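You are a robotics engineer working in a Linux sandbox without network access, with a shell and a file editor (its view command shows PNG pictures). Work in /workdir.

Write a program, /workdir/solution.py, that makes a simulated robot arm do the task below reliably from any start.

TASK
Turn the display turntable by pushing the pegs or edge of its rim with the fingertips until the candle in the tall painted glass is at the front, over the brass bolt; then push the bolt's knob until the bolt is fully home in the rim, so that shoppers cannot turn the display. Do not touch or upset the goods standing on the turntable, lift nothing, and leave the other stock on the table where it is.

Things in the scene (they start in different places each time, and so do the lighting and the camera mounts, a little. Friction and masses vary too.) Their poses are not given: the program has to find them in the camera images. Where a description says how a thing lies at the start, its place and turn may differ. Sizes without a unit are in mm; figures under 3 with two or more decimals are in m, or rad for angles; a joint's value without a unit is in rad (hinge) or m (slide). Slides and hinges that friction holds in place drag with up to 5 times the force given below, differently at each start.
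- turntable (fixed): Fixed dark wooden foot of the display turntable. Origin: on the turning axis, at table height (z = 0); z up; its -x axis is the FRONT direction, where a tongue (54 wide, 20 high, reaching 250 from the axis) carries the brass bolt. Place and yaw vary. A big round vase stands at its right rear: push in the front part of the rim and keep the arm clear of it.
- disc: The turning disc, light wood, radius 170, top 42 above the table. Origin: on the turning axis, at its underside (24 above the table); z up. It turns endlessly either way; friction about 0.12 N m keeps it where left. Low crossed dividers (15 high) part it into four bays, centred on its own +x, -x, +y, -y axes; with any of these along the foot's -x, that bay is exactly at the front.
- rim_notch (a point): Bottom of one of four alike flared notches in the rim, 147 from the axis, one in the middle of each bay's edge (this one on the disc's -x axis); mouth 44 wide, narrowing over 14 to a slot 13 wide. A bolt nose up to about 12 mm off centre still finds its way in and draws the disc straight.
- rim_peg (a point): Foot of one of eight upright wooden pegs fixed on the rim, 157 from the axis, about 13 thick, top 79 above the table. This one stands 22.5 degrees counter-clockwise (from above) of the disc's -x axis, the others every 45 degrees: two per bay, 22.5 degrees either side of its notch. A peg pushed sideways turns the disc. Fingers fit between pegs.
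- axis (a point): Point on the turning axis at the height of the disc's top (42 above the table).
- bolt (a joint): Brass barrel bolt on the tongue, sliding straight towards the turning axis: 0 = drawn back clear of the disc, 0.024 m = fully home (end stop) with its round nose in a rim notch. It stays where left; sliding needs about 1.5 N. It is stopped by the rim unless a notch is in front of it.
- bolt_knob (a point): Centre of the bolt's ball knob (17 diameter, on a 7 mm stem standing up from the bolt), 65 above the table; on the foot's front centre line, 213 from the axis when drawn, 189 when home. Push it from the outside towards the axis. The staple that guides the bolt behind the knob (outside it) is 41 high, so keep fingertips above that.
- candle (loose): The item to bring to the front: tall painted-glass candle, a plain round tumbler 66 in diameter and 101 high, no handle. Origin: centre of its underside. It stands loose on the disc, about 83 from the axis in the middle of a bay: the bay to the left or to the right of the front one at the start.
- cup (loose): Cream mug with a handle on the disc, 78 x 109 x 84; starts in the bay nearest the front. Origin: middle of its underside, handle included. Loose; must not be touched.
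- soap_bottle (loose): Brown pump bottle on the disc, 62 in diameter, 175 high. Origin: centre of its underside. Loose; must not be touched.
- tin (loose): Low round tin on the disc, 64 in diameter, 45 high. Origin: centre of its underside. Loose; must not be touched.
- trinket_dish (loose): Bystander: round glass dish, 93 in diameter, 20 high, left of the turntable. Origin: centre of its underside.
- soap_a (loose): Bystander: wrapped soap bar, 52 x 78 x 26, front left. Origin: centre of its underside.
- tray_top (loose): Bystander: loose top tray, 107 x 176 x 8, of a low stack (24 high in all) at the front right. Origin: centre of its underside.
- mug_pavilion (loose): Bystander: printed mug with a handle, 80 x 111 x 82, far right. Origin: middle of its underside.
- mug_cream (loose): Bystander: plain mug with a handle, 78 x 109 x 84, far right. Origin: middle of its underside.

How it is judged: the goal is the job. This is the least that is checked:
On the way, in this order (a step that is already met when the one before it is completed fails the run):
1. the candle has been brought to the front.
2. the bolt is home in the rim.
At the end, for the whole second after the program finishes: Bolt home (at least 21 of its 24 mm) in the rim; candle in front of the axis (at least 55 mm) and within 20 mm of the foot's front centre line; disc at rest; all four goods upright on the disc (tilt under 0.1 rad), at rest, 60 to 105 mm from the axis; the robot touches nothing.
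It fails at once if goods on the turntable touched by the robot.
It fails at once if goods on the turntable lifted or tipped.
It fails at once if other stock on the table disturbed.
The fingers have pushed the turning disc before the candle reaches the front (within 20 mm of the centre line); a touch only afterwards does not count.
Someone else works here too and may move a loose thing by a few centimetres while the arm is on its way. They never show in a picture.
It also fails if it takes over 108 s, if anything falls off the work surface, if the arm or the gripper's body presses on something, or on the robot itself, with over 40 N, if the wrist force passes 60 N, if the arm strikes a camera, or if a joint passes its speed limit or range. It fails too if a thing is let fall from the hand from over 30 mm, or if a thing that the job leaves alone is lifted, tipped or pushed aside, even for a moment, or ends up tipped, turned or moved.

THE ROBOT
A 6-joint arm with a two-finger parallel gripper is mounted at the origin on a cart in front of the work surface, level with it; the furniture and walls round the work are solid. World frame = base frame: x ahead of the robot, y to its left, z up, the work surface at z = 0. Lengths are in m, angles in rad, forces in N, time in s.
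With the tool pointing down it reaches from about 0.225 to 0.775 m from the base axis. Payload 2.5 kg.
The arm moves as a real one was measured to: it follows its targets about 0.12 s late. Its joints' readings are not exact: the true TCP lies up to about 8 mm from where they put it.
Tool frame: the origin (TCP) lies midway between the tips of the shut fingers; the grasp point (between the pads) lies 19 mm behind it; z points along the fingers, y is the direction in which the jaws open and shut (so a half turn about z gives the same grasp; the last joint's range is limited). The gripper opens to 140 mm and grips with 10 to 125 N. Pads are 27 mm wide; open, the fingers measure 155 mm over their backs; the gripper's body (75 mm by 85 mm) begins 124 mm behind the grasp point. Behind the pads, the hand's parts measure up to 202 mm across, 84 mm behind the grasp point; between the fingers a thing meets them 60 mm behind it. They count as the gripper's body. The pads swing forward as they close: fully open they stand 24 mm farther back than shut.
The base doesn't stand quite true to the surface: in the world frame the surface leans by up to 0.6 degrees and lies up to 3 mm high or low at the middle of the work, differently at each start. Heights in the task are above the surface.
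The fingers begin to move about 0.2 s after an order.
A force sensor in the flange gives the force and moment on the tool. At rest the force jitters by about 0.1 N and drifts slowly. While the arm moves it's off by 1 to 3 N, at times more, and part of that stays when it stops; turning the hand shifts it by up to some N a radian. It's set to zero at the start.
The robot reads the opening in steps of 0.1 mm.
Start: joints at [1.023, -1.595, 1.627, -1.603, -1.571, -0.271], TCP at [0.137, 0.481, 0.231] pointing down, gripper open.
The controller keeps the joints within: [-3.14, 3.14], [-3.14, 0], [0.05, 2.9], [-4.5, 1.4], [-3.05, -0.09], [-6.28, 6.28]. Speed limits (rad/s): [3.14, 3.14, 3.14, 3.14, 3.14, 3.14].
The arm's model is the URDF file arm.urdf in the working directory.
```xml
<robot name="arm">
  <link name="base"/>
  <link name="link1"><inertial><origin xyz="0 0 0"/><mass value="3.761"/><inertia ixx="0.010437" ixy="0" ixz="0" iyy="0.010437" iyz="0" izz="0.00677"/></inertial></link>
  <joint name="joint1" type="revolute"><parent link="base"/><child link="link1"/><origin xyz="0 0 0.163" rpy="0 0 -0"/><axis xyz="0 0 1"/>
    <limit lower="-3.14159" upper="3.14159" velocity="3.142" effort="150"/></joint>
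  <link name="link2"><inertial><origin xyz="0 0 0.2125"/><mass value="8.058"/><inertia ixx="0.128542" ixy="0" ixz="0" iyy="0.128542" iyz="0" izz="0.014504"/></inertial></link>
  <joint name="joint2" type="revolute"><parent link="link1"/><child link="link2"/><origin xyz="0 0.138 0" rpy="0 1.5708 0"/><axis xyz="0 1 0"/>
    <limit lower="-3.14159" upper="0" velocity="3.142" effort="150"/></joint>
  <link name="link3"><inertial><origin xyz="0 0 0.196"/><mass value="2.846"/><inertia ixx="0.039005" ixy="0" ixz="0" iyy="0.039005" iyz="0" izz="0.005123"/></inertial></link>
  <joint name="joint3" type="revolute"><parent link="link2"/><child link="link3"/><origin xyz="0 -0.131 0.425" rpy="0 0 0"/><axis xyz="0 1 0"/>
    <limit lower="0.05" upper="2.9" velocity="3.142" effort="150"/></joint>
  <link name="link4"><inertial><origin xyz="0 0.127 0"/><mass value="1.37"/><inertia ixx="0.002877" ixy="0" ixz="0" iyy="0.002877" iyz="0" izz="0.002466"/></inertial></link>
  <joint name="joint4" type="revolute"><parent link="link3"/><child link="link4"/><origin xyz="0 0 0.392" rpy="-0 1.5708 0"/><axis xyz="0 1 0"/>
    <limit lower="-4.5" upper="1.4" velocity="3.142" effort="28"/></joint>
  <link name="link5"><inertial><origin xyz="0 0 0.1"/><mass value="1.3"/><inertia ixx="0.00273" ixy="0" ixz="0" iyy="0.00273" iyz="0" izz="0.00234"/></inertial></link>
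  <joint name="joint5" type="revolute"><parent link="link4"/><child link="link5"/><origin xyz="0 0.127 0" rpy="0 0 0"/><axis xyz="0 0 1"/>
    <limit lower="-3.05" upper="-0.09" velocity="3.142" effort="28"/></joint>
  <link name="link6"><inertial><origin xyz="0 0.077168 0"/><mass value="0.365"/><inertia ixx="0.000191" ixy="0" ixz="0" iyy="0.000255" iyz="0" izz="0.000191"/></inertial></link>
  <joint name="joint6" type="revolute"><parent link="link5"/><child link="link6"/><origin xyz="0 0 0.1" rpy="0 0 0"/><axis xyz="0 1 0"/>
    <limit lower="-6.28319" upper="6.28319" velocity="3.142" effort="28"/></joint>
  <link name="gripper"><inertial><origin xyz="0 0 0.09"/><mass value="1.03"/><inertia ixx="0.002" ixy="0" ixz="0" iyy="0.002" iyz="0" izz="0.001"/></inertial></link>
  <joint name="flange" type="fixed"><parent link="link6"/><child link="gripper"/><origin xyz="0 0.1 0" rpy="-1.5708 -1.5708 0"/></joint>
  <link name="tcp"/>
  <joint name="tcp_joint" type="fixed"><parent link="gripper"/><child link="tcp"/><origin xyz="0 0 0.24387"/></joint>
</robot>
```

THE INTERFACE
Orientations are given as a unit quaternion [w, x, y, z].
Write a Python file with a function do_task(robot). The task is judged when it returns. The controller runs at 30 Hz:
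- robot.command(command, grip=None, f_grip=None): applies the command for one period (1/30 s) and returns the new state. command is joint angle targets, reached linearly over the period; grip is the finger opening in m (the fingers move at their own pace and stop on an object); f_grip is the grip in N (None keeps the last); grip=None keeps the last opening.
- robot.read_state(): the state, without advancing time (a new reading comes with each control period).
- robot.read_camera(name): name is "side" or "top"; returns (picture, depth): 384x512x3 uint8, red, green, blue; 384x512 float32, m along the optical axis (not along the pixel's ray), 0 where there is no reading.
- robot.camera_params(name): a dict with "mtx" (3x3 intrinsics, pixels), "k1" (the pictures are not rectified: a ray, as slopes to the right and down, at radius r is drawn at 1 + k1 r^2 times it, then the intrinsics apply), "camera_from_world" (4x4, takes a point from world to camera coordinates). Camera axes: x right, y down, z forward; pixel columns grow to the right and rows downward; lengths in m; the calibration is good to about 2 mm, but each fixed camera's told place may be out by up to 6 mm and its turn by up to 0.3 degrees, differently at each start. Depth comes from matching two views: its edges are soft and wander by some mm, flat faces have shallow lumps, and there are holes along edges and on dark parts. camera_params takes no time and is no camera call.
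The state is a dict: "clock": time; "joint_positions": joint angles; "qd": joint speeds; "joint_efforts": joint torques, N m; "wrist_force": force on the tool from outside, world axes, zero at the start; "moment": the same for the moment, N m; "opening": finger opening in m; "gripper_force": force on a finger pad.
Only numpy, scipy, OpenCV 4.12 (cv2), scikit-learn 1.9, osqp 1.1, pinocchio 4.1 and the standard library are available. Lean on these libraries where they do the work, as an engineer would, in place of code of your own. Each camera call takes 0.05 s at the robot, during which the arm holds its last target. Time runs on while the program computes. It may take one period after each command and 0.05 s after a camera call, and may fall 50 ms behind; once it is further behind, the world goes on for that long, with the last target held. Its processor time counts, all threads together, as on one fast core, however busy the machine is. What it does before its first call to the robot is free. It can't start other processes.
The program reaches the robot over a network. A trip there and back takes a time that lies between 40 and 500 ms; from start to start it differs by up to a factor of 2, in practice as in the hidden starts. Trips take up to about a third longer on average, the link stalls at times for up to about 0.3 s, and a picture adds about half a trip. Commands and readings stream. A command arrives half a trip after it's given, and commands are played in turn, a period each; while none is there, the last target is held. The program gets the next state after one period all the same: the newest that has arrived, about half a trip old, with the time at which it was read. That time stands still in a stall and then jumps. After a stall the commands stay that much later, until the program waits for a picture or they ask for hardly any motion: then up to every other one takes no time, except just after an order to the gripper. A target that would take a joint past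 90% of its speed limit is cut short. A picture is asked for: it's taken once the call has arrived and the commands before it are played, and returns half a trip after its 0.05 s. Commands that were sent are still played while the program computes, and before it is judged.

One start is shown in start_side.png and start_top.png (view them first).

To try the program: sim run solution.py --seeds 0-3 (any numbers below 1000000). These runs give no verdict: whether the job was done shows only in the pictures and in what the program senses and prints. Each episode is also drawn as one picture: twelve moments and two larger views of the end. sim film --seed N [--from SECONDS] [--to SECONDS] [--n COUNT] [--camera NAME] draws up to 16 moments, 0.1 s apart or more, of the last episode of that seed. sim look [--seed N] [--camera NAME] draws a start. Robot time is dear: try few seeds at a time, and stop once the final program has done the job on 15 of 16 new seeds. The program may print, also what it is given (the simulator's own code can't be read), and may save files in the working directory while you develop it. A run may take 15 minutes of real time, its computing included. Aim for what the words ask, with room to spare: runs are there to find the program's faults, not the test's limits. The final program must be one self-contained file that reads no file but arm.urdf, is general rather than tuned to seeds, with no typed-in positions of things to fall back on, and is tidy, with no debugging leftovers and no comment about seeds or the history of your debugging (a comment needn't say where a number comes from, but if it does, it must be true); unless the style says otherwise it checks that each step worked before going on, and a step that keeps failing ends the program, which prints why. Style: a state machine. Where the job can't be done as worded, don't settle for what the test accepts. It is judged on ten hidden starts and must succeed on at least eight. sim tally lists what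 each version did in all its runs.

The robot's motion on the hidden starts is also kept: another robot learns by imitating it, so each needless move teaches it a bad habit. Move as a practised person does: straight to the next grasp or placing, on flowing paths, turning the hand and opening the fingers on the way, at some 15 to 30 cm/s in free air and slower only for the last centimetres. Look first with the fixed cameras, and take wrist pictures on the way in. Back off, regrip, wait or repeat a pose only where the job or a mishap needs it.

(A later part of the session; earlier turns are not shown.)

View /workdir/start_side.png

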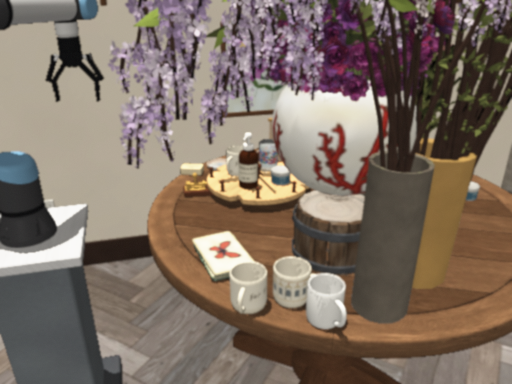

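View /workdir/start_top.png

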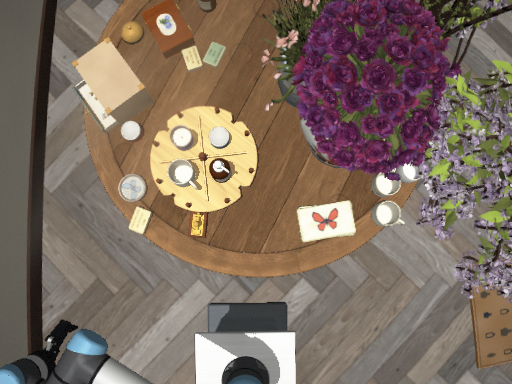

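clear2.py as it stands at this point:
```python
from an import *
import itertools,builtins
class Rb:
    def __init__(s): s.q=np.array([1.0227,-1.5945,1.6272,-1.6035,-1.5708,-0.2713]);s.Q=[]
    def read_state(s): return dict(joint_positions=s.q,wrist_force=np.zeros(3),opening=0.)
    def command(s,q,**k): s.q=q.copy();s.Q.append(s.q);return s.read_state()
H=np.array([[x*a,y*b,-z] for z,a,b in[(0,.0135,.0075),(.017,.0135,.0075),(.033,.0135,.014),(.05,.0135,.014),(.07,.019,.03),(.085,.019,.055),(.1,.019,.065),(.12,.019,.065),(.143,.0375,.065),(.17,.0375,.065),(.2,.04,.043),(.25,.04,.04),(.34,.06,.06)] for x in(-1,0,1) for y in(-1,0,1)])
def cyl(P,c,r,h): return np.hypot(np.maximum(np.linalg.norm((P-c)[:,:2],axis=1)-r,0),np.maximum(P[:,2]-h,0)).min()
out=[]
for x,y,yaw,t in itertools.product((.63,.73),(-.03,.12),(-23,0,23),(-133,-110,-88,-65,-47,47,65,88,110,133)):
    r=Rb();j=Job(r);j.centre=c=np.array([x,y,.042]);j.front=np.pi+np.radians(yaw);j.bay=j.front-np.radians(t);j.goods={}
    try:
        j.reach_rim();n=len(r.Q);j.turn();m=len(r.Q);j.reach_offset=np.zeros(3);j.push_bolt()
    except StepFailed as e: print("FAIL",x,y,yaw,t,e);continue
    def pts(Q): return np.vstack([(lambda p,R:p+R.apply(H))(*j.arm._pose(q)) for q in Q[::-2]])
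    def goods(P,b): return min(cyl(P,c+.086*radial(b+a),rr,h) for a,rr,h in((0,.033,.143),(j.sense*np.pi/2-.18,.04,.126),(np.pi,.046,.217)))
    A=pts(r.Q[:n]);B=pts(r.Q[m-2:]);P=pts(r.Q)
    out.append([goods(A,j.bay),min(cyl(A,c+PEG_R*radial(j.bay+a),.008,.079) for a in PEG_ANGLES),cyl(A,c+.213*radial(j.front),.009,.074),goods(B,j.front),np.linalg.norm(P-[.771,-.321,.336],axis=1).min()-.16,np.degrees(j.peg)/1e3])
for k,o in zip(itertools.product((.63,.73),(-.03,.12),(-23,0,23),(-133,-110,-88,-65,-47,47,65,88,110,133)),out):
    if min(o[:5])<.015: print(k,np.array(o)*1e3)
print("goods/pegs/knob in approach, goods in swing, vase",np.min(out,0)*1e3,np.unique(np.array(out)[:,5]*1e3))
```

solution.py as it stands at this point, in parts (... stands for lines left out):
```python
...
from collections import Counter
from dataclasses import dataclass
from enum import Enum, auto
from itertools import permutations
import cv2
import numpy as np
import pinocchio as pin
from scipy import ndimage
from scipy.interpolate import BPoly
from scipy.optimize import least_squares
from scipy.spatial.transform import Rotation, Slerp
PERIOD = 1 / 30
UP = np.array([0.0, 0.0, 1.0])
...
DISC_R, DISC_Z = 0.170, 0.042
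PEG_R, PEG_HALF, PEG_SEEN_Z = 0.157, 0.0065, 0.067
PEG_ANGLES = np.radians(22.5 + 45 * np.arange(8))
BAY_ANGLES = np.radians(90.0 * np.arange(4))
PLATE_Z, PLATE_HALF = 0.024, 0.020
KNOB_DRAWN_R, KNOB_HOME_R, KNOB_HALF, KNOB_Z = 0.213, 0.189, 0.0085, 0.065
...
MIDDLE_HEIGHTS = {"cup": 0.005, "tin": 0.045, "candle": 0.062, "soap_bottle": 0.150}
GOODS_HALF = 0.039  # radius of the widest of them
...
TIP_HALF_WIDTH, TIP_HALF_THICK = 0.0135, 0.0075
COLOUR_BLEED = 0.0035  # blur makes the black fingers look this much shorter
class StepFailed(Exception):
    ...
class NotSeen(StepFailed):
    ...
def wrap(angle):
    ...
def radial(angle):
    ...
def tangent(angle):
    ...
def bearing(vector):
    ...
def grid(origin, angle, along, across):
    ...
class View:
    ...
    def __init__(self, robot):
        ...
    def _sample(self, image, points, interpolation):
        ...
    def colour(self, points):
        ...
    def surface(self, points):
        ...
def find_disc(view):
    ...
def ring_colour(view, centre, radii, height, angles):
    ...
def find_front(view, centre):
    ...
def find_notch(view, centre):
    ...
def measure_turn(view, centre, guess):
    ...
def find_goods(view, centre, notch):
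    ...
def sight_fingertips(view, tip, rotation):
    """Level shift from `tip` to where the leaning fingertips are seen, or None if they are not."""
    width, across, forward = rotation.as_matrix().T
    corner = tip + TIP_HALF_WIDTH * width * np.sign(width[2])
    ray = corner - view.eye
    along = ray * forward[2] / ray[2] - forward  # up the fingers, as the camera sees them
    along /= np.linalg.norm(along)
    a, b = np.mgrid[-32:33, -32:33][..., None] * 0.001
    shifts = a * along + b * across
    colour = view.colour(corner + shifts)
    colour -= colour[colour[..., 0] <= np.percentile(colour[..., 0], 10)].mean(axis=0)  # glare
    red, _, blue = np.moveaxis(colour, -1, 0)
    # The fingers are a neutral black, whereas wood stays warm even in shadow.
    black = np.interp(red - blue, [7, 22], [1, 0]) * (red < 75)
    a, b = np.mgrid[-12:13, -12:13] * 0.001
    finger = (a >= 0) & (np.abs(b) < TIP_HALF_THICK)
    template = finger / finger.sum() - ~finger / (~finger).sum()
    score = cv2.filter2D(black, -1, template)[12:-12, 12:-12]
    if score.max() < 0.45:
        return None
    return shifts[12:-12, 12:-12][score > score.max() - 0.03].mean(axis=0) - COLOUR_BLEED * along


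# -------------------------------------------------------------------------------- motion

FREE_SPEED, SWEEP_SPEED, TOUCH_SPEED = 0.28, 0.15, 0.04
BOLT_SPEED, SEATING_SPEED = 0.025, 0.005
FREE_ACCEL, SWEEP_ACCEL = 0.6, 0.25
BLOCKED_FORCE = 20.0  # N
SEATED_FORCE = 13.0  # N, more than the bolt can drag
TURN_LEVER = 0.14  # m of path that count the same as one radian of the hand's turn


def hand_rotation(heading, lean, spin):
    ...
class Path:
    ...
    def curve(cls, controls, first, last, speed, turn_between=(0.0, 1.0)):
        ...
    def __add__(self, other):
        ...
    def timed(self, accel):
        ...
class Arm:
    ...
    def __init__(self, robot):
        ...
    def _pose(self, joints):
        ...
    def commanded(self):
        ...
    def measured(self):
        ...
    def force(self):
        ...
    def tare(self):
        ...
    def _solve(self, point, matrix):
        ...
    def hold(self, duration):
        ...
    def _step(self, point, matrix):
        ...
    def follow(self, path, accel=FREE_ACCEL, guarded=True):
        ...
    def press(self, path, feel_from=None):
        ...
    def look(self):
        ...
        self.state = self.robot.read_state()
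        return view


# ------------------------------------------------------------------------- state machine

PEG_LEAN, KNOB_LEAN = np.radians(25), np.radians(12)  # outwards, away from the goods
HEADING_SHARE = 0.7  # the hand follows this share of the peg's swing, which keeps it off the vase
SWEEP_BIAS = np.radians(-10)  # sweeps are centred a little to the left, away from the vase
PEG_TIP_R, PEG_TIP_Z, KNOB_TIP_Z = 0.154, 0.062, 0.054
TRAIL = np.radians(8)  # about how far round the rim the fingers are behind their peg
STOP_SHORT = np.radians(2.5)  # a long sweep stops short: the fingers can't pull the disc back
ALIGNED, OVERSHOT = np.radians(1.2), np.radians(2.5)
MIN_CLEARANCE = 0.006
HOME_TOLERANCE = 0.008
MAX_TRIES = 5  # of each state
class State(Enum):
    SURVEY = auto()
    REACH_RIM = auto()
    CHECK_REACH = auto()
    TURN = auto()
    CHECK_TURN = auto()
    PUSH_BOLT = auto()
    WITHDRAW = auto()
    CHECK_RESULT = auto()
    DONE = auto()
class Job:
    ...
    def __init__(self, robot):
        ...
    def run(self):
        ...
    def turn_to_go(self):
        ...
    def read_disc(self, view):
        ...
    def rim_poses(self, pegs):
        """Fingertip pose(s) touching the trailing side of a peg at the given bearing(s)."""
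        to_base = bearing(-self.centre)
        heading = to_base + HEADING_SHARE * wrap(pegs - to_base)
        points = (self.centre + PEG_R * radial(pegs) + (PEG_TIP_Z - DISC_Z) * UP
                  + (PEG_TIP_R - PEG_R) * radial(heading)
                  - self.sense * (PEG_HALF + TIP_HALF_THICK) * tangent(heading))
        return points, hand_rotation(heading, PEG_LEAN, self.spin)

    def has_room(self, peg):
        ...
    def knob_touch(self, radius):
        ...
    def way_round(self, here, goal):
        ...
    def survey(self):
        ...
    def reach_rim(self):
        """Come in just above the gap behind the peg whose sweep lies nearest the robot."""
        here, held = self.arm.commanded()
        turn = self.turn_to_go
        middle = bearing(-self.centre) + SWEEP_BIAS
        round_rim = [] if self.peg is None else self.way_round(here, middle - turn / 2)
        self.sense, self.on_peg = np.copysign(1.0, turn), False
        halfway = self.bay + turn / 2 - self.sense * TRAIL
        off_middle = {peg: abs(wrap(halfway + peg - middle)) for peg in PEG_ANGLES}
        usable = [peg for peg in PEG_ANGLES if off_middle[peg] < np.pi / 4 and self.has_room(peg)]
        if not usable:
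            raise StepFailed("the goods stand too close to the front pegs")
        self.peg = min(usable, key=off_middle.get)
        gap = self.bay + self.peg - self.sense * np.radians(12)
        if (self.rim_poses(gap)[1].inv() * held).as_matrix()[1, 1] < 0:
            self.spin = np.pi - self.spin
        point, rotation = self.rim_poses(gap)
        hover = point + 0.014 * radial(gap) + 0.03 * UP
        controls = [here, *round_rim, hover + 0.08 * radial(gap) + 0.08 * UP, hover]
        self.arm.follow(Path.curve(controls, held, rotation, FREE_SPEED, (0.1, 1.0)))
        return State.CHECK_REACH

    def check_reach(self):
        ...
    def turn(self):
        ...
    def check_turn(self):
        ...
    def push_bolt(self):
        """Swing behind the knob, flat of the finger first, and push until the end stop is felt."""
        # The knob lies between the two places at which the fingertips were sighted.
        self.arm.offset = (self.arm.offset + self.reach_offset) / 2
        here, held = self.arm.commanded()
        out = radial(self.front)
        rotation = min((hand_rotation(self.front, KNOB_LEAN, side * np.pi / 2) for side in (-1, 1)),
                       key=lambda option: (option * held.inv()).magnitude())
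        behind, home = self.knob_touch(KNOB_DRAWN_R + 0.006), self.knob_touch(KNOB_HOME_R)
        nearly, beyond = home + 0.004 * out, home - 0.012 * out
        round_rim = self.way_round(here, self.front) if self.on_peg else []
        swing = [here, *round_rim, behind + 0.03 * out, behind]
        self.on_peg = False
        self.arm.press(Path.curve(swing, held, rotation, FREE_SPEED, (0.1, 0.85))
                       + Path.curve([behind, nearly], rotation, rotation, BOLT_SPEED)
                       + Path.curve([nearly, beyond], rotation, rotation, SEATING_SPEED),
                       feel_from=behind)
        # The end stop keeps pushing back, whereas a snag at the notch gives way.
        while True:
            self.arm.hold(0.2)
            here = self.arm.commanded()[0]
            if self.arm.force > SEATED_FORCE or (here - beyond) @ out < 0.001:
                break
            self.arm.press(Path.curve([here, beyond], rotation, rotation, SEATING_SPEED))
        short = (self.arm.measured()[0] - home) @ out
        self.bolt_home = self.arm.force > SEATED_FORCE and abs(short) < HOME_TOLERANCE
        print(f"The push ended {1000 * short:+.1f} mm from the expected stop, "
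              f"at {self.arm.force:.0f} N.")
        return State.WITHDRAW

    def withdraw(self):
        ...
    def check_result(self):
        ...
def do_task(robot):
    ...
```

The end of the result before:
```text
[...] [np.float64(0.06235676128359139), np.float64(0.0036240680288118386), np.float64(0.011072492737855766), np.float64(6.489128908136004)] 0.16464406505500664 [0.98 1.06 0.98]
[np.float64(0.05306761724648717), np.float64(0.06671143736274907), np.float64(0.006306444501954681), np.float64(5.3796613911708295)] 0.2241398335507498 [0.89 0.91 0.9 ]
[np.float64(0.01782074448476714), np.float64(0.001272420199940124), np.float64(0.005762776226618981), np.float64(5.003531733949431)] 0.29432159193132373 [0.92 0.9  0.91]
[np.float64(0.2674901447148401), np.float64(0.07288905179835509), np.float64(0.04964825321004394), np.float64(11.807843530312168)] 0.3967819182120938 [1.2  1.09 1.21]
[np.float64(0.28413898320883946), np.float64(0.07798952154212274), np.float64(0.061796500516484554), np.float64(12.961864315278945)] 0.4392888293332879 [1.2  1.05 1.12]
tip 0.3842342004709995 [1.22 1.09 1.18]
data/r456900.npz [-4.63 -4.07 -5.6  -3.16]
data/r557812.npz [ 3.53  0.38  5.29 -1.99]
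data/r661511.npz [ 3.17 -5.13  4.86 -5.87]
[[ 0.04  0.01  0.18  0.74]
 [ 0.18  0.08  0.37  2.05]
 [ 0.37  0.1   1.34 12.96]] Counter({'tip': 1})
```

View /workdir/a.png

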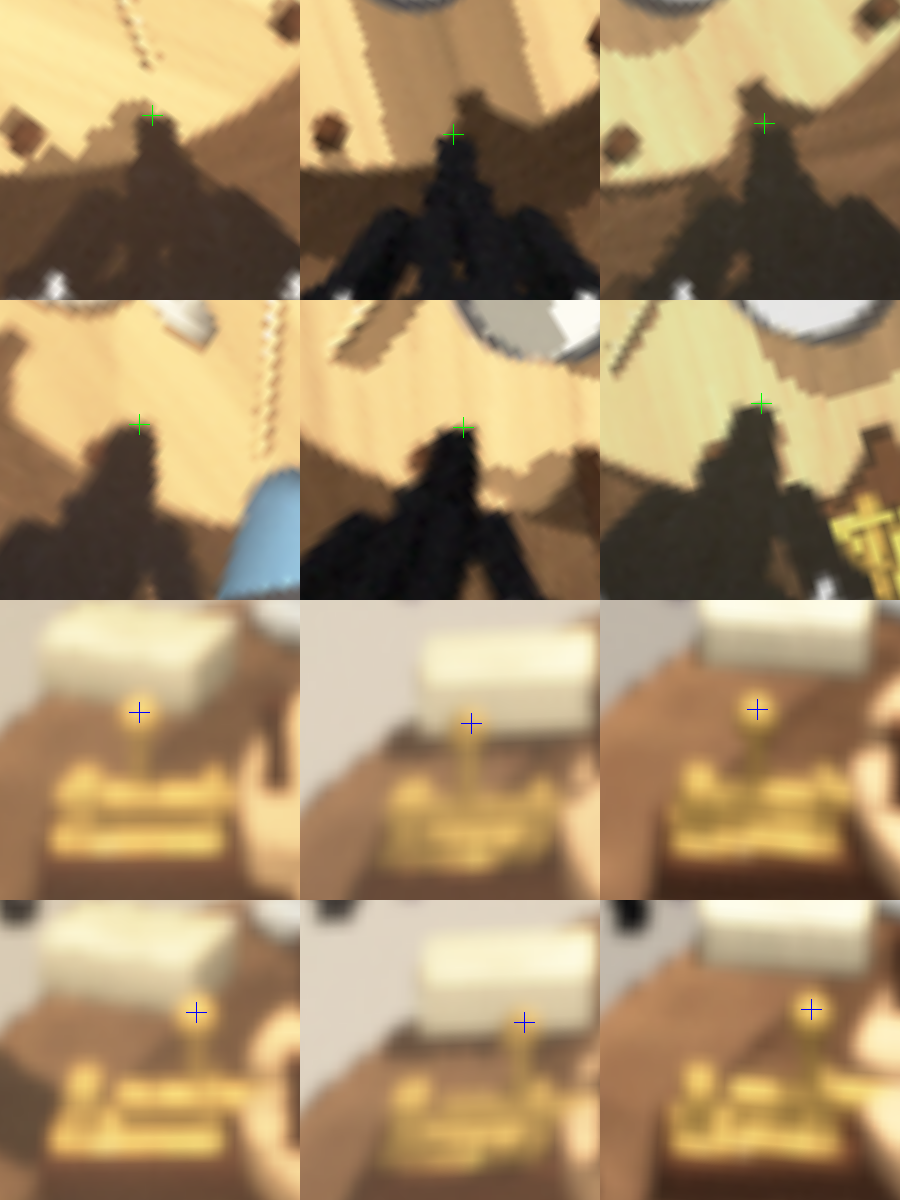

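```bash
cd /workdir; python3 - <<'E'
s=open("solution.py").read()
def rep(a,b):
    global s
    assert a in s,a
    s=s.replace(a,b)
rep('''        heading = to_base + HEADING_SHARE * wrap(pegs - to_base)
''','''        rightward = wrap(pegs - to_base)
        heading = to_base + HEADING_SHARE * rightward
        shy = VASE_SHYNESS * np.maximum(rightward, 0) ** 2
''')
rep("hand_rotation(heading, PEG_LEAN, self.spin)","hand_rotation(heading - shy, PEG_LEAN, self.spin - shy)")
rep("HEADING_SHARE = 0.7  # the hand follows this share of the peg's swing, which keeps it off the vase","HEADING_SHARE = 0.7  # the hand turns through this share of the peg's swing\nVASE_SHYNESS = 0.3  # 1/rad; on the right the lean swings back towards the robot, off the vase")
rep('''    along = ray * forward[2] / ray[2] - forward  # up the fingers, as the camera sees them
''','''    # Up and across the fingers, as the camera sees them on a level plane.
    along, across = (axis - ray * axis[2] / ray[2] for axis in (-forward, across))
''')
rep("np.radians(-10)","np.radians(-14)")
open("solution.py","w").write(s)
s=open("clear2.py").read()
rep("goods(B,j.front),","min(goods(B,j.front),min(goods(pts([q]),bearing(j.arm._pose(q)[0]-c)+j.sense*.09-j.peg) for q in r.Q[n+30:m:4]),goods(pts(r.Q[n:n+22]),j.bay)),")
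open("clear2.py","w").write(s)
E
python3 clear2.py | grep -v "push ended"
```

```text
(0.63, -0.03, 0, -133) [ 31.64  36.81  78.36   8.02 161.07 247.5 ]
(0.63, -0.03, 23, -133) [ 32.75  37.09  71.69   9.29  93.16 247.5 ]
(0.63, -0.03, 23, -110) [ 31.64  36.81  39.08   9.29 161.13 247.5 ]
(0.63, -0.03, 23, -88) [ 30.61  36.43  29.77   9.29 188.04 247.5 ]
(0.63, 0.12, 23, -133) [ 32.1   36.93  76.35   8.46 163.06 247.5 ]
(0.73, -0.03, -23, -133) [ 70.59  37.08 123.64  36.32  10.42 292.5 ]
(0.73, -0.03, 0, -133) [ 31.62  36.8   79.01   8.01  76.97 247.5 ]
(0.73, -0.03, 0, -110) [ 70.59  37.08  90.93  36.32  10.42 292.5 ]
(0.73, -0.03, 23, -133) [ 32.74  37.09  69.32   9.27   7.52 247.5 ]
(0.73, -0.03, 23, -110) [ 31.62  36.8   38.42   9.27  77.03 247.5 ]
(0.73, -0.03, 23, -88) [ 30.59  36.42  29.75   9.27 105.04 247.5 ]
(0.73, 0.12, 23, -133) [ 32.17  36.95  74.73   8.54 102.75 247.5 ]
(0.73, 0.12, 23, -110) [ 31.07  36.62  39.7    8.55 171.44 247.5 ]
goods/pegs/knob in approach, goods in swing, vase [30.59 35.95 23.61  8.01  7.52 22.5 ] [ 22.5  67.5 112.5 247.5 292.5 337.5]
```

```bash
cd /workdir; python3 - <<'E'
s=open("solution.py").read()
def rep(a,b):
    global s
    assert a in s,a
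    s=s.replace(a,b)
rep("middle = bearing(-self.centre) + SWEEP_BIAS","middle = self.front + 0.6 * wrap(bearing(-self.centre) - self.front) + SWEEP_BIAS")
rep("whose sweep lies nearest the robot","whose sweep best faces front and robot")
open("solution.py","w").write(s)
E
python3 clear2.py | grep -v "push ended"; sed 's/(.63,.73),(-.03,.12),(-23,0,23),(-133,-110,-88,-65,-47,47,65,88,110,133)/(.64,.72),(-.01,.1),(-18,0,18),(-122,-110,-98,-85,-70,-55,55,70,85,98,110,122)/' clear2.py > clear3.py; python3 clear3.py | grep -v "push ended"; awk 'length>100' solution.py
```

```text
(0.63, -0.03, 0, -133) [ 31.64  36.81  78.36   8.02 161.07 247.5 ]
(0.63, -0.03, 23, -133) [ 32.75  37.09  71.69   9.29  93.16 247.5 ]
(0.63, -0.03, 23, -110) [ 31.64  36.81  39.08   9.29 161.13 247.5 ]
(0.63, 0.12, 23, -133) [ 32.1   36.93  76.35   8.46 163.06 247.5 ]
(0.73, -0.03, -23, -133) [ 70.59  37.08 123.64  36.32  10.42 292.5 ]
(0.73, -0.03, 0, -133) [ 35.71  37.36  96.85  36.32 -46.36 292.5 ]
(0.73, -0.03, 0, -110) [ 70.59  37.08  90.93  36.32  10.42 292.5 ]
(0.73, -0.03, 23, -133) [ 32.74  37.09  69.32   9.27   7.52 247.5 ]
(0.73, -0.03, 23, -110) [ 31.62  36.8   38.42   9.27  77.03 247.5 ]
(0.73, -0.03, 23, -88) [ 69.07  37.09  69.32  36.32   7.51 292.5 ]
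(0.73, -0.03, 23, 133) [ 51.76  37.26 224.83  18.19 -16.84  67.5 ]
(0.73, 0.12, 23, -133) [ 32.17  36.95  74.73   8.54 102.75 247.5 ]
goods/pegs/knob in approach, goods in swing, vase [ 31.62  35.95  24.28   8.02 -46.36  22.5 ] [ 22.5  67.5 247.5 292.5 337.5]
(0.64, -0.01, 18, -122) [ 31.89  36.87  60.14   8.88 138.87 247.5 ]
(0.72, -0.01, 0, -122) [ 53.    37.2   95.25  36.32  -5.3  292.5 ]
(0.72, -0.01, 18, -122) [ 31.88  36.87  59.37   8.87  72.81 247.5 ]
(0.72, -0.01, 18, -110) [ 43.86  37.27  85.88  36.32 -18.98 292.5 ]
(0.72, -0.01, 18, -98) [ 62.35  37.13  78.49  36.32  10.25 292.5 ]
goods/pegs/knob in approach, goods in swing, vase [ 31.88  36.07  25.16   8.87 -18.98  22.5 ] [ 22.5  67.5 247.5 292.5 337.5]
            path = Path.curve(dip, held, rotations[0], SWEEP_SPEED) + Path(points, rotations, speeds)
```

```bash
cd /workdir; python3 - <<'E'
s=open("solution.py").read()
def rep(a,b):
    global s
    assert a in s,a
    s=s.replace(a,b)
rep("middle = self.front + 0.6 * wrap(bearing(-self.centre) - self.front) + SWEEP_BIAS","middle = bearing(-self.centre) + SWEEP_BIAS")
rep("whose sweep best faces front and robot","whose sweep lies nearest the robot")
rep("path = Path.curve(dip, held, rotations[0], SWEEP_SPEED) + Path(points, rotations, speeds)","sweep = Path(points, rotations, speeds)\n            path = Path.curve(dip, held, rotations[0], SWEEP_SPEED) + sweep")
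open("solution.py","w").write(s)
E
python3 clear2.py | tail -1; python3 clear3.py | tail -1; sim run solution.py --seeds 100-105
```

```text
goods/pegs/knob in approach, goods in swing, vase [30.59 35.95 23.61  8.01  7.52 22.5 ] [ 22.5  67.5 112.5 247.5 292.5 337.5]
goods/pegs/knob in approach, goods in swing, vase [31.31 36.14 24.93  8.31 -5.3  22.5 ] [ 22.5  67.5 247.5 292.5 337.5]
seed 100: ran (13.74 s)
  peaks (forces smoothed over 0.04 s; joint_speed as a share of its limit): {'wrist_N': 21.5, 'joint_speed': 0.33}
  printed:
    The candle needs a turn of +59 degrees.
    The candle's bay is 2.3 degrees short of the front.
    The candle's bay is -0.2 degrees short of the front.
    The push ended -1.1 mm from the expected stop, at 19 N.
    Done: bolt home, candle 83 mm in front of the axis and 6 mm off the centre line.
seed 101: ran (14.75 s)
  peaks (forces smoothed over 0.04 s; joint_speed as a share of its limit): {'wrist_N': 38.8, 'joint_speed': 0.31}
  printed:
    The candle needs a turn of -80 degrees.
    The candle's bay is 1.9 degrees short of the front.
    The candle's bay is -0.1 degrees short of the front.
    The push ended +2.0 mm from the expected stop, at 23 N.
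    Done: bolt home, candle 77 mm in front of the axis and 4 mm off the centre line.
seed 102: ran (14.9 s)
  peaks (forces smoothed over 0.04 s; joint_speed as a share of its limit): {'wrist_N': 25.02, 'joint_speed': 0.48}
  printed:
    The candle needs a turn of +85 degrees.
    The candle's bay is 2.2 degrees short of the front.
    The candle's bay is -0.1 degrees short of the front.
    The push ended -0.4 mm from the expected stop, at 19 N.
    Done: bolt home, candle 84 mm in front of the axis and 4 mm off the centre line.
seed 103: ran (14.5 s)
  peaks (forces smoothed over 0.04 s; joint_speed as a share of its limit): {'wrist_N': 24.17, 'joint_speed': 0.55}
  printed:
    The candle needs a turn of +78 degrees.
    The candle's bay is 2.0 degrees short of the front.
    The candle's bay is 0.0 degrees short of the front.
    The push ended -0.1 mm from the expected stop, at 20 N.
    Done: bolt home, candle 80 mm in front of the axis and 3 mm off the centre line.
seed 104: ran (14.42 s)
  peaks (forces smoothed over 0.04 s; joint_speed as a share of its limit): {'wrist_N': 24.56, 'joint_speed': 0.41}
  printed:
    The candle needs a turn of +97 degrees.
    The candle's bay is 2.2 degrees short of the front.
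    The candle's bay is -0.2 degrees short of the front.
    The push ended -0.0 mm from the expected stop, at 20 N.
    Done: bolt home, candle 76 mm in front of the axis and 3 mm off the centre line.
seed 105: ran (14.3 s)
  peaks (forces smoothed over 0.04 s; joint_speed as a share of its limit): {'wrist_N': 27.54, 'joint_speed': 0.32}
  printed:
    The candle needs a turn of -93 degrees.
    The candle's bay is 0.0 degrees short of the front.
    The push ended +2.5 mm from the expected stop, at 18 N.
    Done: bolt home, candle 80 mm in front of the axis and 1 mm off the centre line.
seed 100 drawn, picture: /workdir/pics/film_22_100.png
seed 101 drawn, picture: /workdir/pics/film_22_101.png
seed 102 drawn, picture: /workdir/pics/film_22_102.png
seed 103 drawn, picture: /workdir/pics/film_22_103.png
seed 104 drawn, picture: /workdir/pics/film_22_104.png
seed 105 drawn, picture: /workdir/pics/film_22_105.png
6 run
```

```bash
cd /workdir; sed -i 's/= 0.025, 0.005/= 0.028, 0.004/; s/home + 0.004 \* out/home + 0.005 * out/; s/VASE_SHYNESS = 0.3 /VASE_SHYNESS = 0.34 /' solution.py
python3 - <<'E'
s=open("clear3.py").read()
s=s.replace(",(.34,.06,.06)","").replace("P=pts(r.Q)\n","P=pts(r.Q)\n    W=np.vstack([(j.arm._pose(q),[j.arm.data.oMi[k].translation.copy() for k in(4,5,6)])[1] for q in r.Q[::2]]);wv=np.linalg.norm(W-[.771,-.321,.336],axis=1).min()-.16-.065\n").replace("np.linalg.norm(P-[.771,-.321,.336],axis=1).min()-.16","min(wv,np.linalg.norm(P-[.771,-.321,.336],axis=1).min()-.16)")
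open("clear3.py","w").write(s)
E
python3 clear3.py | tail -1; awk 'length>100' solution.py; sim run solution.py --seeds 200-207
```

```text
goods/pegs/knob in approach, goods in swing, vase [31.3  36.14 24.93  8.36 -2.2  22.5 ] [ 22.5  67.5 247.5 292.5 337.5]
seed 200: ran (13.96 s)
  peaks (forces smoothed over 0.04 s; joint_speed as a share of its limit): {'wrist_N': 20.5, 'joint_speed': 0.4}
  printed:
    The candle needs a turn of +99 degrees.
    The candle's bay is 1.2 degrees short of the front.
    The push ended +1.5 mm from the expected stop, at 19 N.
    Done: bolt home, candle 85 mm in front of the axis and 5 mm off the centre line.
seed 201: ran (15.24 s)
  peaks (forces smoothed over 0.04 s; joint_speed as a share of its limit): {'wrist_N': 23.81, 'joint_speed': 0.53}
  printed:
    The candle needs a turn of +87 degrees.
    The candle's bay is 2.2 degrees short of the front.
    The candle's bay is -0.1 degrees short of the front.
    The push ended +0.4 mm from the expected stop, at 18 N.
    Done: bolt home, candle 81 mm in front of the axis and 5 mm off the centre line.
seed 202: ran (16.44 s)
  peaks (forces smoothed over 0.04 s; joint_speed as a share of its limit): {'wrist_N': 26.1, 'joint_speed': 0.32}
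  printed:
    The candle needs a turn of -115 degrees.
    The candle's bay is 1.4 degrees short of the front.
    The candle's bay is -0.1 degrees short of the front.
    The push ended +0.6 mm from the expected stop, at 19 N.
    Done: bolt home, candle 80 mm in front of the axis and 7 mm off the centre line.
seed 203: ran (14.8 s)
  peaks (forces smoothed over 0.04 s; joint_speed as a share of its limit): {'wrist_N': 21.61, 'joint_speed': 0.32}
  printed:
    The candle needs a turn of -85 degrees.
    The candle's bay is 1.8 degrees short of the front.
    The candle's bay is -0.0 degrees short of the front.
    The push ended +0.8 mm from the expected stop, at 15 N.
    Done: bolt home, candle 78 mm in front of the axis and 5 mm off the centre line.
seed 204: ran (15.73 s)
  peaks (forces smoothed over 0.04 s; joint_speed as a share of its limit): {'wrist_N': 25.57, 'joint_speed': 0.39}
  printed:
    The candle needs a turn of +107 degrees.
    The candle's bay is 1.7 degrees short of the front.
    The candle's bay is 0.3 degrees short of the front.
    The push ended +0.1 mm from the expected stop, at 19 N.
    Done: bolt home, candle 80 mm in front of the axis and 3 mm off the centre line.
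seed 205: ran (15.43 s)
  peaks (forces smoothed over 0.04 s; joint_speed as a share of its limit): {'wrist_N': 21.09, 'joint_speed': 0.32}
  printed:
    The candle needs a turn of +120 degrees.
    The candle's bay is 2.1 degrees short of the front.
    The candle's bay is -0.0 degrees short of the front.
    The push ended +0.3 mm from the expected stop, at 19 N.
    Done: bolt home, candle 86 mm in front of the axis and 3 mm off the centre line.
seed 206: ran (14.87 s)
  peaks (forces smoothed over 0.04 s; joint_speed as a share of its limit): {'wrist_N': 26.71, 'joint_speed': 0.5}
  printed:
    The candle needs a turn of +63 degrees.
    The candle's bay is 2.4 degrees short of the front.
    The candle's bay is -0.0 degrees short of the front.
    The push ended -1.1 mm from the expected stop, at 19 N.
    Done: bolt home, candle 80 mm in front of the axis and 5 mm off the centre line.
seed 207: ran (15.47 s)
  peaks (forces smoothed over 0.04 s; joint_speed as a share of its limit): {'wrist_N': 22.95, 'joint_speed': 0.45}
  printed:
    The candle needs a turn of +106 degrees.
    The candle's bay is 1.2 degrees short of the front.
    The candle's bay is -0.3 degrees short of the front.
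    The push ended -1.3 mm from the expected stop, at 19 N.
    Done: bolt home, candle 81 mm in front of the axis and 1 mm off the centre line.
seed 200 drawn, picture: /workdir/pics/film_30_200.png
seed 201 drawn, picture: /workdir/pics/film_30_201.png
seed 202 drawn, picture: /workdir/pics/film_30_202.png
seed 203 drawn, picture: /workdir/pics/film_30_203.png
seed 204 drawn, picture: /workdir/pics/film_30_204.png
seed 205 drawn, picture: /workdir/pics/film_30_205.png
seed 206 drawn, picture: /workdir/pics/film_30_206.png
seed 207 drawn, picture: /workdir/pics/film_30_207.png
8 run
```

```bash
cd /workdir; python3 - <<'E'
import re
s=open("clear3.py").read()
s=re.sub(r"for x,y,yaw,t in .*:","g=np.random.default_rng(1);G=[(g.uniform(.64,.72),g.uniform(-.02,.09),g.uniform(-19,19),g.choice([-1,1])*g.uniform(54,124)) for _ in range(500)]\nfor x,y,yaw,t in G:",s)
s=s[:s.index("for k,o in zip")]+"for k,o in zip(G,out):\n    if o[4]<.025 or min(o[:4])<.012: print(np.array(k),np.array(o)*1e3)\nprint(np.percentile(out,[0,1,5,50],axis=0)*1e3)"
open("mc.py","w").write(s)
E
python3 mc.py | grep -v "push ended"
```

```bash
cd /workdir; f=$(sim film --seed 202 --from 3 --to 13 --n 12 --camera top | awk '{print $NF}'); cp $f a.png
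```

View /workdir/a.png

```text
[   0.72    0.     18.55 -107.08] [ 31.14  36.64  33.26   8.85 128.05 247.5 ]
[   0.71   -0.01   12.45 -118.68] [ 31.46  36.74  55.81   8.59 109.57 247.5 ]
[   0.65    0.     18.68 -114.76] [ 31.5   36.75  48.77   8.85 158.36 247.5 ]
[   0.65   -0.01   14.11 -114.79] [ 31.35  36.71  48.98   8.67 160.47 247.5 ]
[   0.66    0.08   17.93 -115.04] [ 31.17  36.65  50.8    8.45 193.6  247.5 ]
[   0.71    0.07   16.5  -121.25] [ 31.45  36.74  61.59   8.44 137.4  247.5 ]
[   0.66    0.01   18.45 -117.31] [ 31.6   36.78  53.31   8.83 141.82 247.5 ]
[   0.72    0.01    9.17 -108.61] [ 61.6   37.1   88.19  36.32  22.52 292.5 ]
[   0.72    0.03   18.76 -118.15] [ 31.58  36.78  54.45   8.75 103.32 247.5 ]
[   0.65    0.03   10.26 -123.75] [ 31.43  36.73  66.19   8.31 167.25 247.5 ]
[   0.66    0.04   14.65 -115.01] [ 31.17  36.65  50.33   8.46 178.79 247.5 ]
[   0.67    0.02   13.84 -117.81] [ 31.35  36.71  55.23   8.51 153.73 247.5 ]
[   0.66    0.03   13.61 -118.33] [ 31.34  36.7   56.39   8.47 164.56 247.5 ]
[   0.67   -0.01   15.76 -105.86] [ 30.99  36.58  31.45   8.73 171.19 247.5 ]
[[ 30.99  36.02  25.1    8.31  22.52  22.5 ]
 [ 31.34  36.15  26.26   8.51  40.78  22.5 ]
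 [ 39.88  36.41  34.39  19.98  72.36  22.5 ]
 [ 52.38  37.04 106.26  26.88 151.85  67.5 ]]
```

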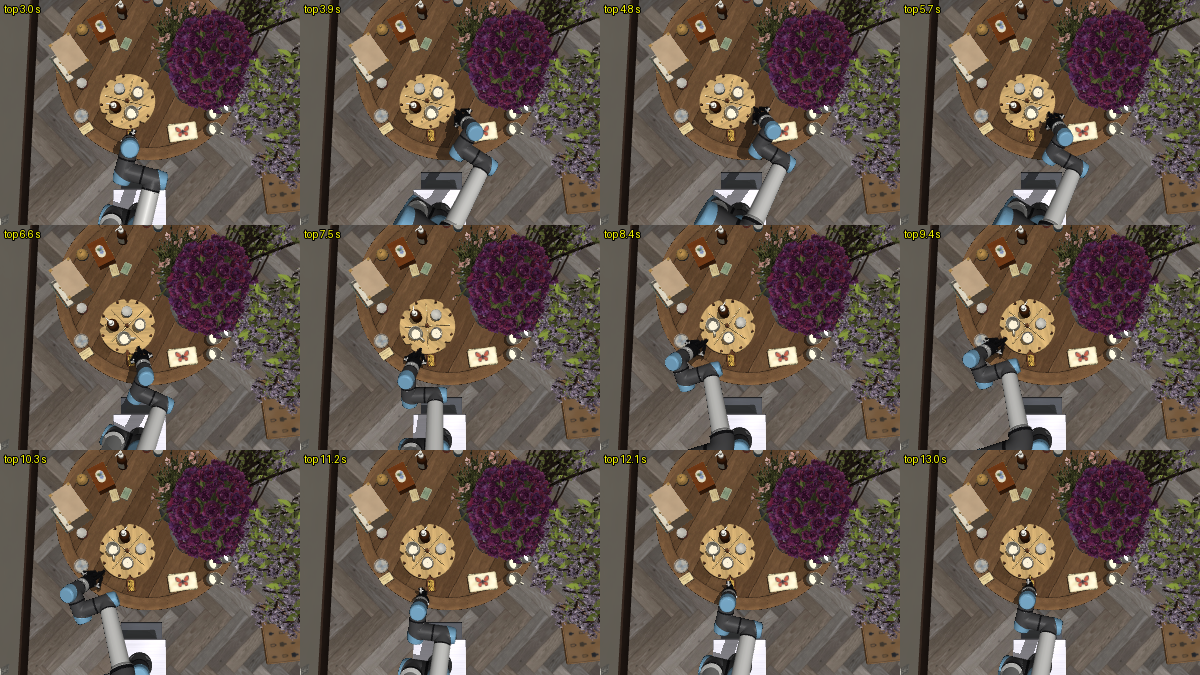

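```bash
cd /workdir; sim run solution.py --seeds 208-215 | grep -v drawn; python3 - <<'E'
import cv2,glob,numpy as np
T=[]
for s in range(200,216):
    im=cv2.imread(sorted(glob.glob(f"pics/film_*_{s}.png"))[-1])
    t=np.vstack([im[800:1000,130:460],im[820:1000,780:1110]]);t=cv2.resize(t,None,fx=1.3,fy=1.3,interpolation=cv2.INTER_CUBIC);cv2.putText(t,str(s),(5,20),0,.7,(0,255,0),2);T.append(t)
for n,o in(("a",0),("b",8)): cv2.imwrite(n+".png",np.vstack([np.hstack(T[i:i+4]) for i in(o,o+4)]))
E
sim tally
```

View /workdir/a.png

View /workdir/b.png

```text
seed 208: ran (14.3 s)
  peaks (forces smoothed over 0.04 s; joint_speed as a share of its limit): {'wrist_N': 24.68, 'joint_speed': 0.5}
  printed:
    The candle needs a turn of +57 degrees.
    The candle's bay is 2.4 degrees short of the front.
    The candle's bay is -0.1 degrees short of the front.
    The push ended +0.0 mm from the expected stop, at 19 N.
    Done: bolt home, candle 86 mm in front of the axis and 4 mm off the centre line.
seed 209: ran (14.53 s)
  peaks (forces smoothed over 0.04 s; joint_speed as a share of its limit): {'wrist_N': 17.44, 'joint_speed': 0.49}
  printed:
    The candle needs a turn of +74 degrees.
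    The candle's bay is 2.0 degrees short of the front.
    The candle's bay is 0.1 degrees short of the front.
    The push ended -0.8 mm from the expected stop, at 18 N.
    Done: bolt home, candle 85 mm in front of the axis and 3 mm off the centre line.
seed 210: ran (15.02 s)
  peaks (forces smoothed over 0.04 s; joint_speed as a share of its limit): {'wrist_N': 19.94, 'joint_speed': 0.32}
  printed:
    The candle needs a turn of -87 degrees.
    The candle's bay is 1.7 degrees short of the front.
    The candle's bay is -0.1 degrees short of the front.
    The push ended +0.9 mm from the expected stop, at 18 N.
    Done: bolt home, candle 79 mm in front of the axis and 1 mm off the centre line.
seed 211: ran (14.72 s)
  peaks (forces smoothed over 0.04 s; joint_speed as a share of its limit): {'wrist_N': 22.48, 'joint_speed': 0.51}
  printed:
    The candle needs a turn of +85 degrees.
    The candle's bay is 1.9 degrees short of the front.
    The candle's bay is -0.1 degrees short of the front.
    The push ended +0.0 mm from the expected stop, at 17 N.
    Done: bolt home, candle 78 mm in front of the axis and 3 mm off the centre line.
seed 212: ran (15.29 s)
  peaks (forces smoothed over 0.04 s; joint_speed as a share of its limit): {'wrist_N': 20.87, 'joint_speed': 0.32}
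  printed:
    The candle needs a turn of -100 degrees.
    The candle's bay is 1.8 degrees short of the front.
    The candle's bay is -0.5 degrees short of the front.
    The push ended +0.7 mm from the expected stop, at 18 N.
    Done: bolt home, candle 82 mm in front of the axis and 4 mm off the centre line.
seed 213: ran (15.77 s)
  peaks (forces smoothed over 0.04 s; joint_speed as a share of its limit): {'wrist_N': 21.29, 'joint_speed': 0.36}
  printed:
    The candle needs a turn of +121 degrees.
    The candle's bay is 1.2 degrees short of the front.
    The candle's bay is -0.1 degrees short of the front.
    The push ended +0.5 mm from the expected stop, at 18 N.
    Done: bolt home, candle 83 mm in front of the axis and 1 mm off the centre line.
seed 214: ran (14.39 s)
  peaks (forces smoothed over 0.04 s; joint_speed as a share of its limit): {'wrist_N': 22.5, 'joint_speed': 0.34}
  printed:
    The candle needs a turn of -54 degrees.
    The candle's bay is 1.8 degrees short of the front.
    The candle's bay is -0.1 degrees short of the front.
    The push ended -0.9 mm from the expected stop, at 18 N.
    Done: bolt home, candle 81 mm in front of the axis and 3 mm off the centre line.
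seed 215: ran (15.22 s)
  peaks (forces smoothed over 0.04 s; joint_speed as a share of its limit): {'wrist_N': 26.02, 'joint_speed': 0.34}
  printed:
    The candle needs a turn of -96 degrees.
    The candle's bay is 0.9 degrees short of the front.
    The push ended +0.1 mm from the expected stop, at 20 N.
    Done: bolt home, candle 81 mm in front of the axis and 2 mm off the centre line.
8 run
version 1, grab.py: 6 runs, on seeds 0-5; peak wrist force 0 N, highest fall 0 mm, largest shift of a thing to be left alone 1 mm
version 2, dev.py: 2 runs, on seeds 2-3; peak wrist force 41 N, highest fall 0 mm, largest shift of a thing to be left alone 1 mm
version 3, dev.py: 6 runs, on seeds 4-9; peak wrist force 25 N, highest fall 0 mm, largest shift of a thing to be left alone 0 mm
version 4, fault.py: 2 runs, on seeds 10-11; peak wrist force 31 N, highest fall 0 mm, largest shift of a thing to be left alone 0 mm
version 5, solution.py: 6 runs, on seeds 100-105; peak wrist force 39 N, highest fall 0 mm, largest shift of a thing to be left alone 0 mm
version 6, solution.py as it stands: 16 runs, on seeds 200-215; peak wrist force 27 N, highest fall 0 mm, largest shift of a thing to be left alone 1 mm
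```

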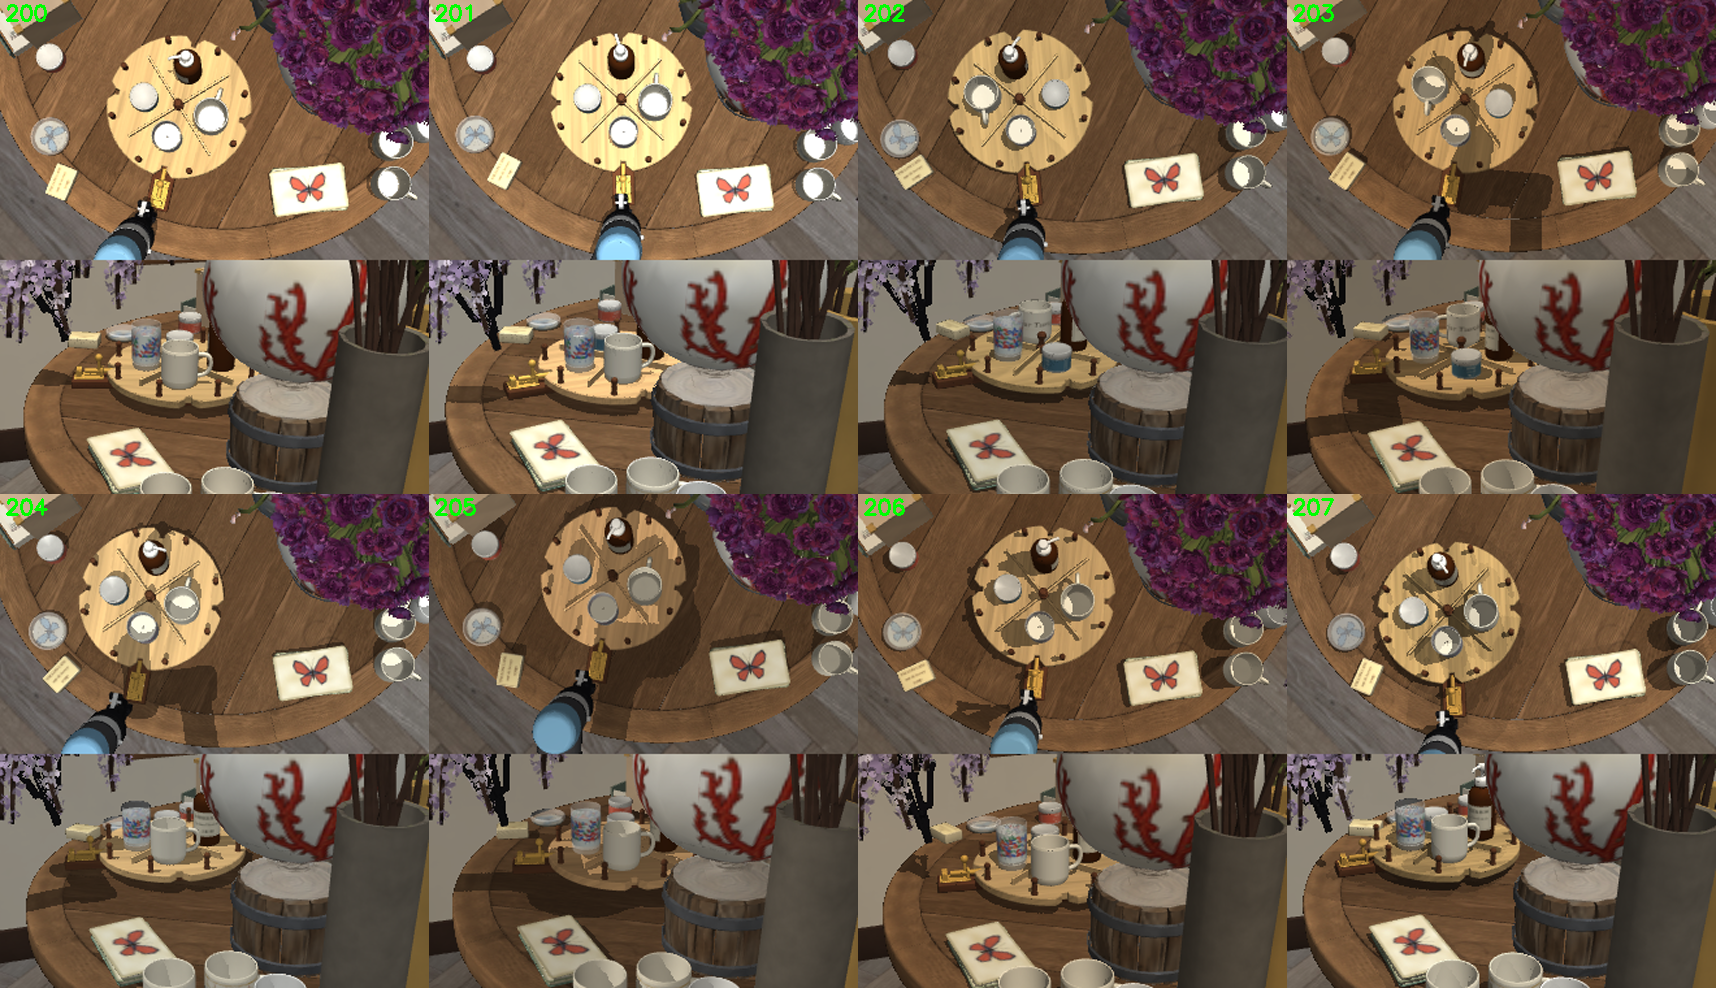

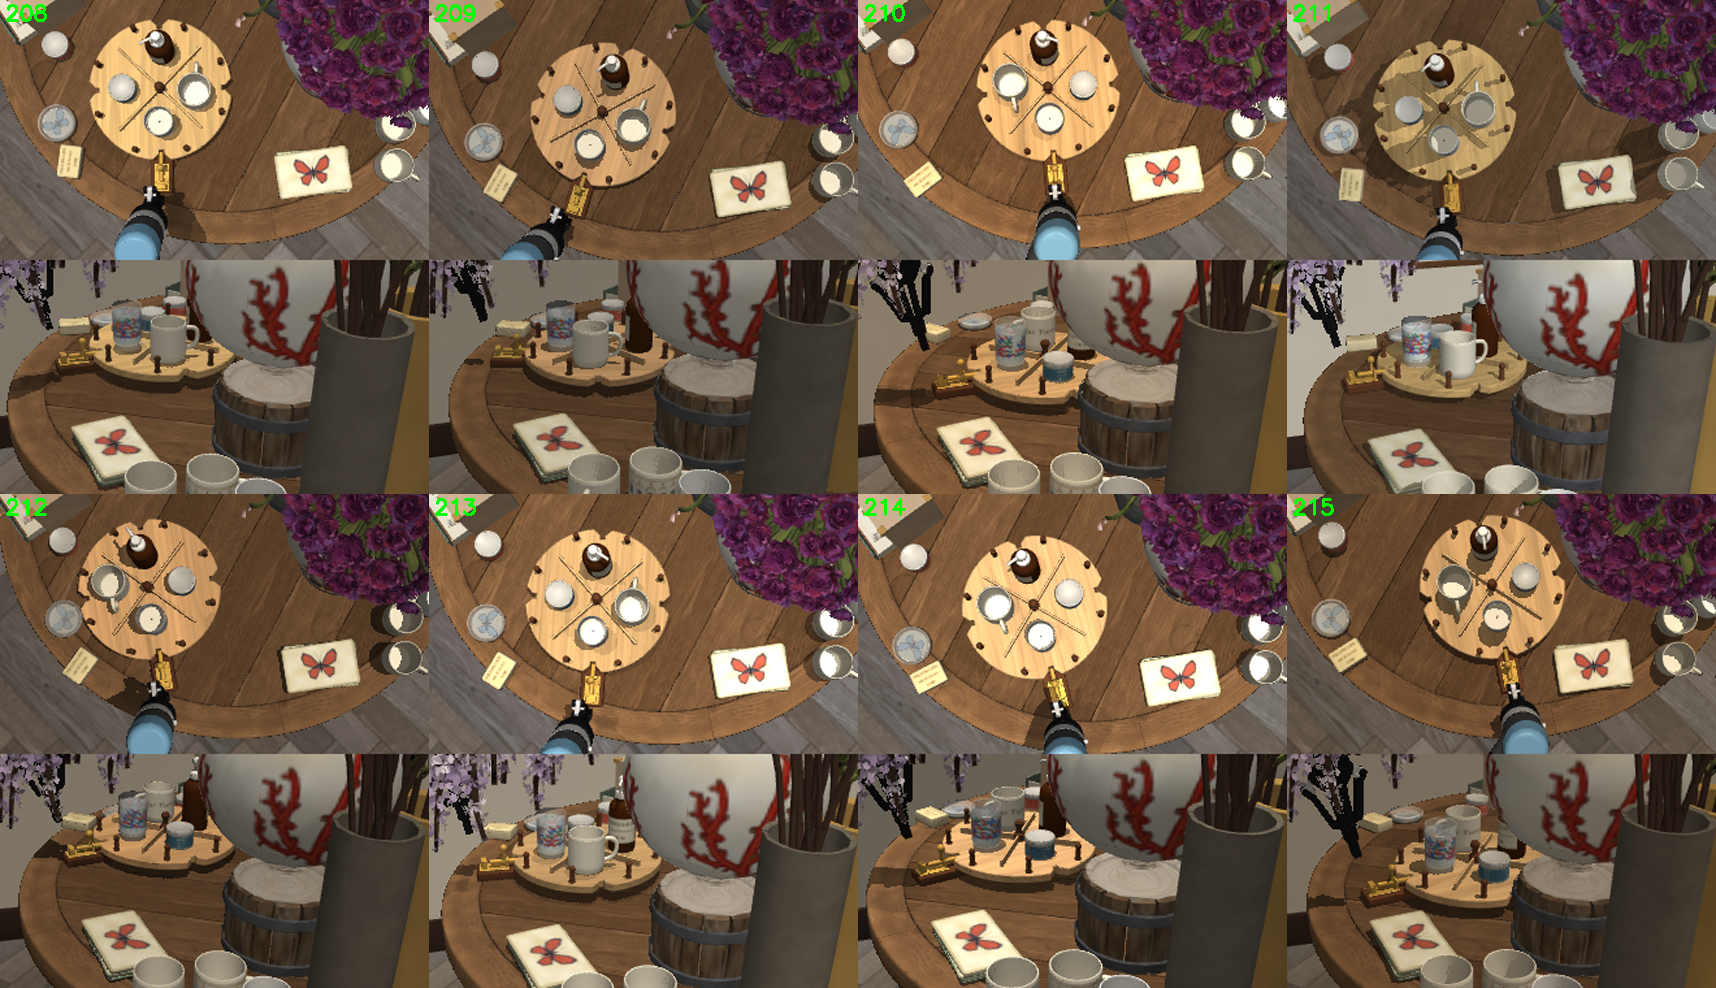

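```bash
cd /workdir; mkdir -p dev; for f in *.py; do [ $f = solution.py ] || mv $f dev/; done; mv data a.png b.png o.txt dev/; rm -rf __pycache__; ls; sim tally | tail -1
```

```text
arm.urdf
dev
pics
solution.py
start_side.png
start_top.png
version 6, solution.py as it stands: 16 runs, on seeds 200-215; peak wrist force 27 N, highest fall 0 mm, largest shift of a thing to be left alone 1 mm
```

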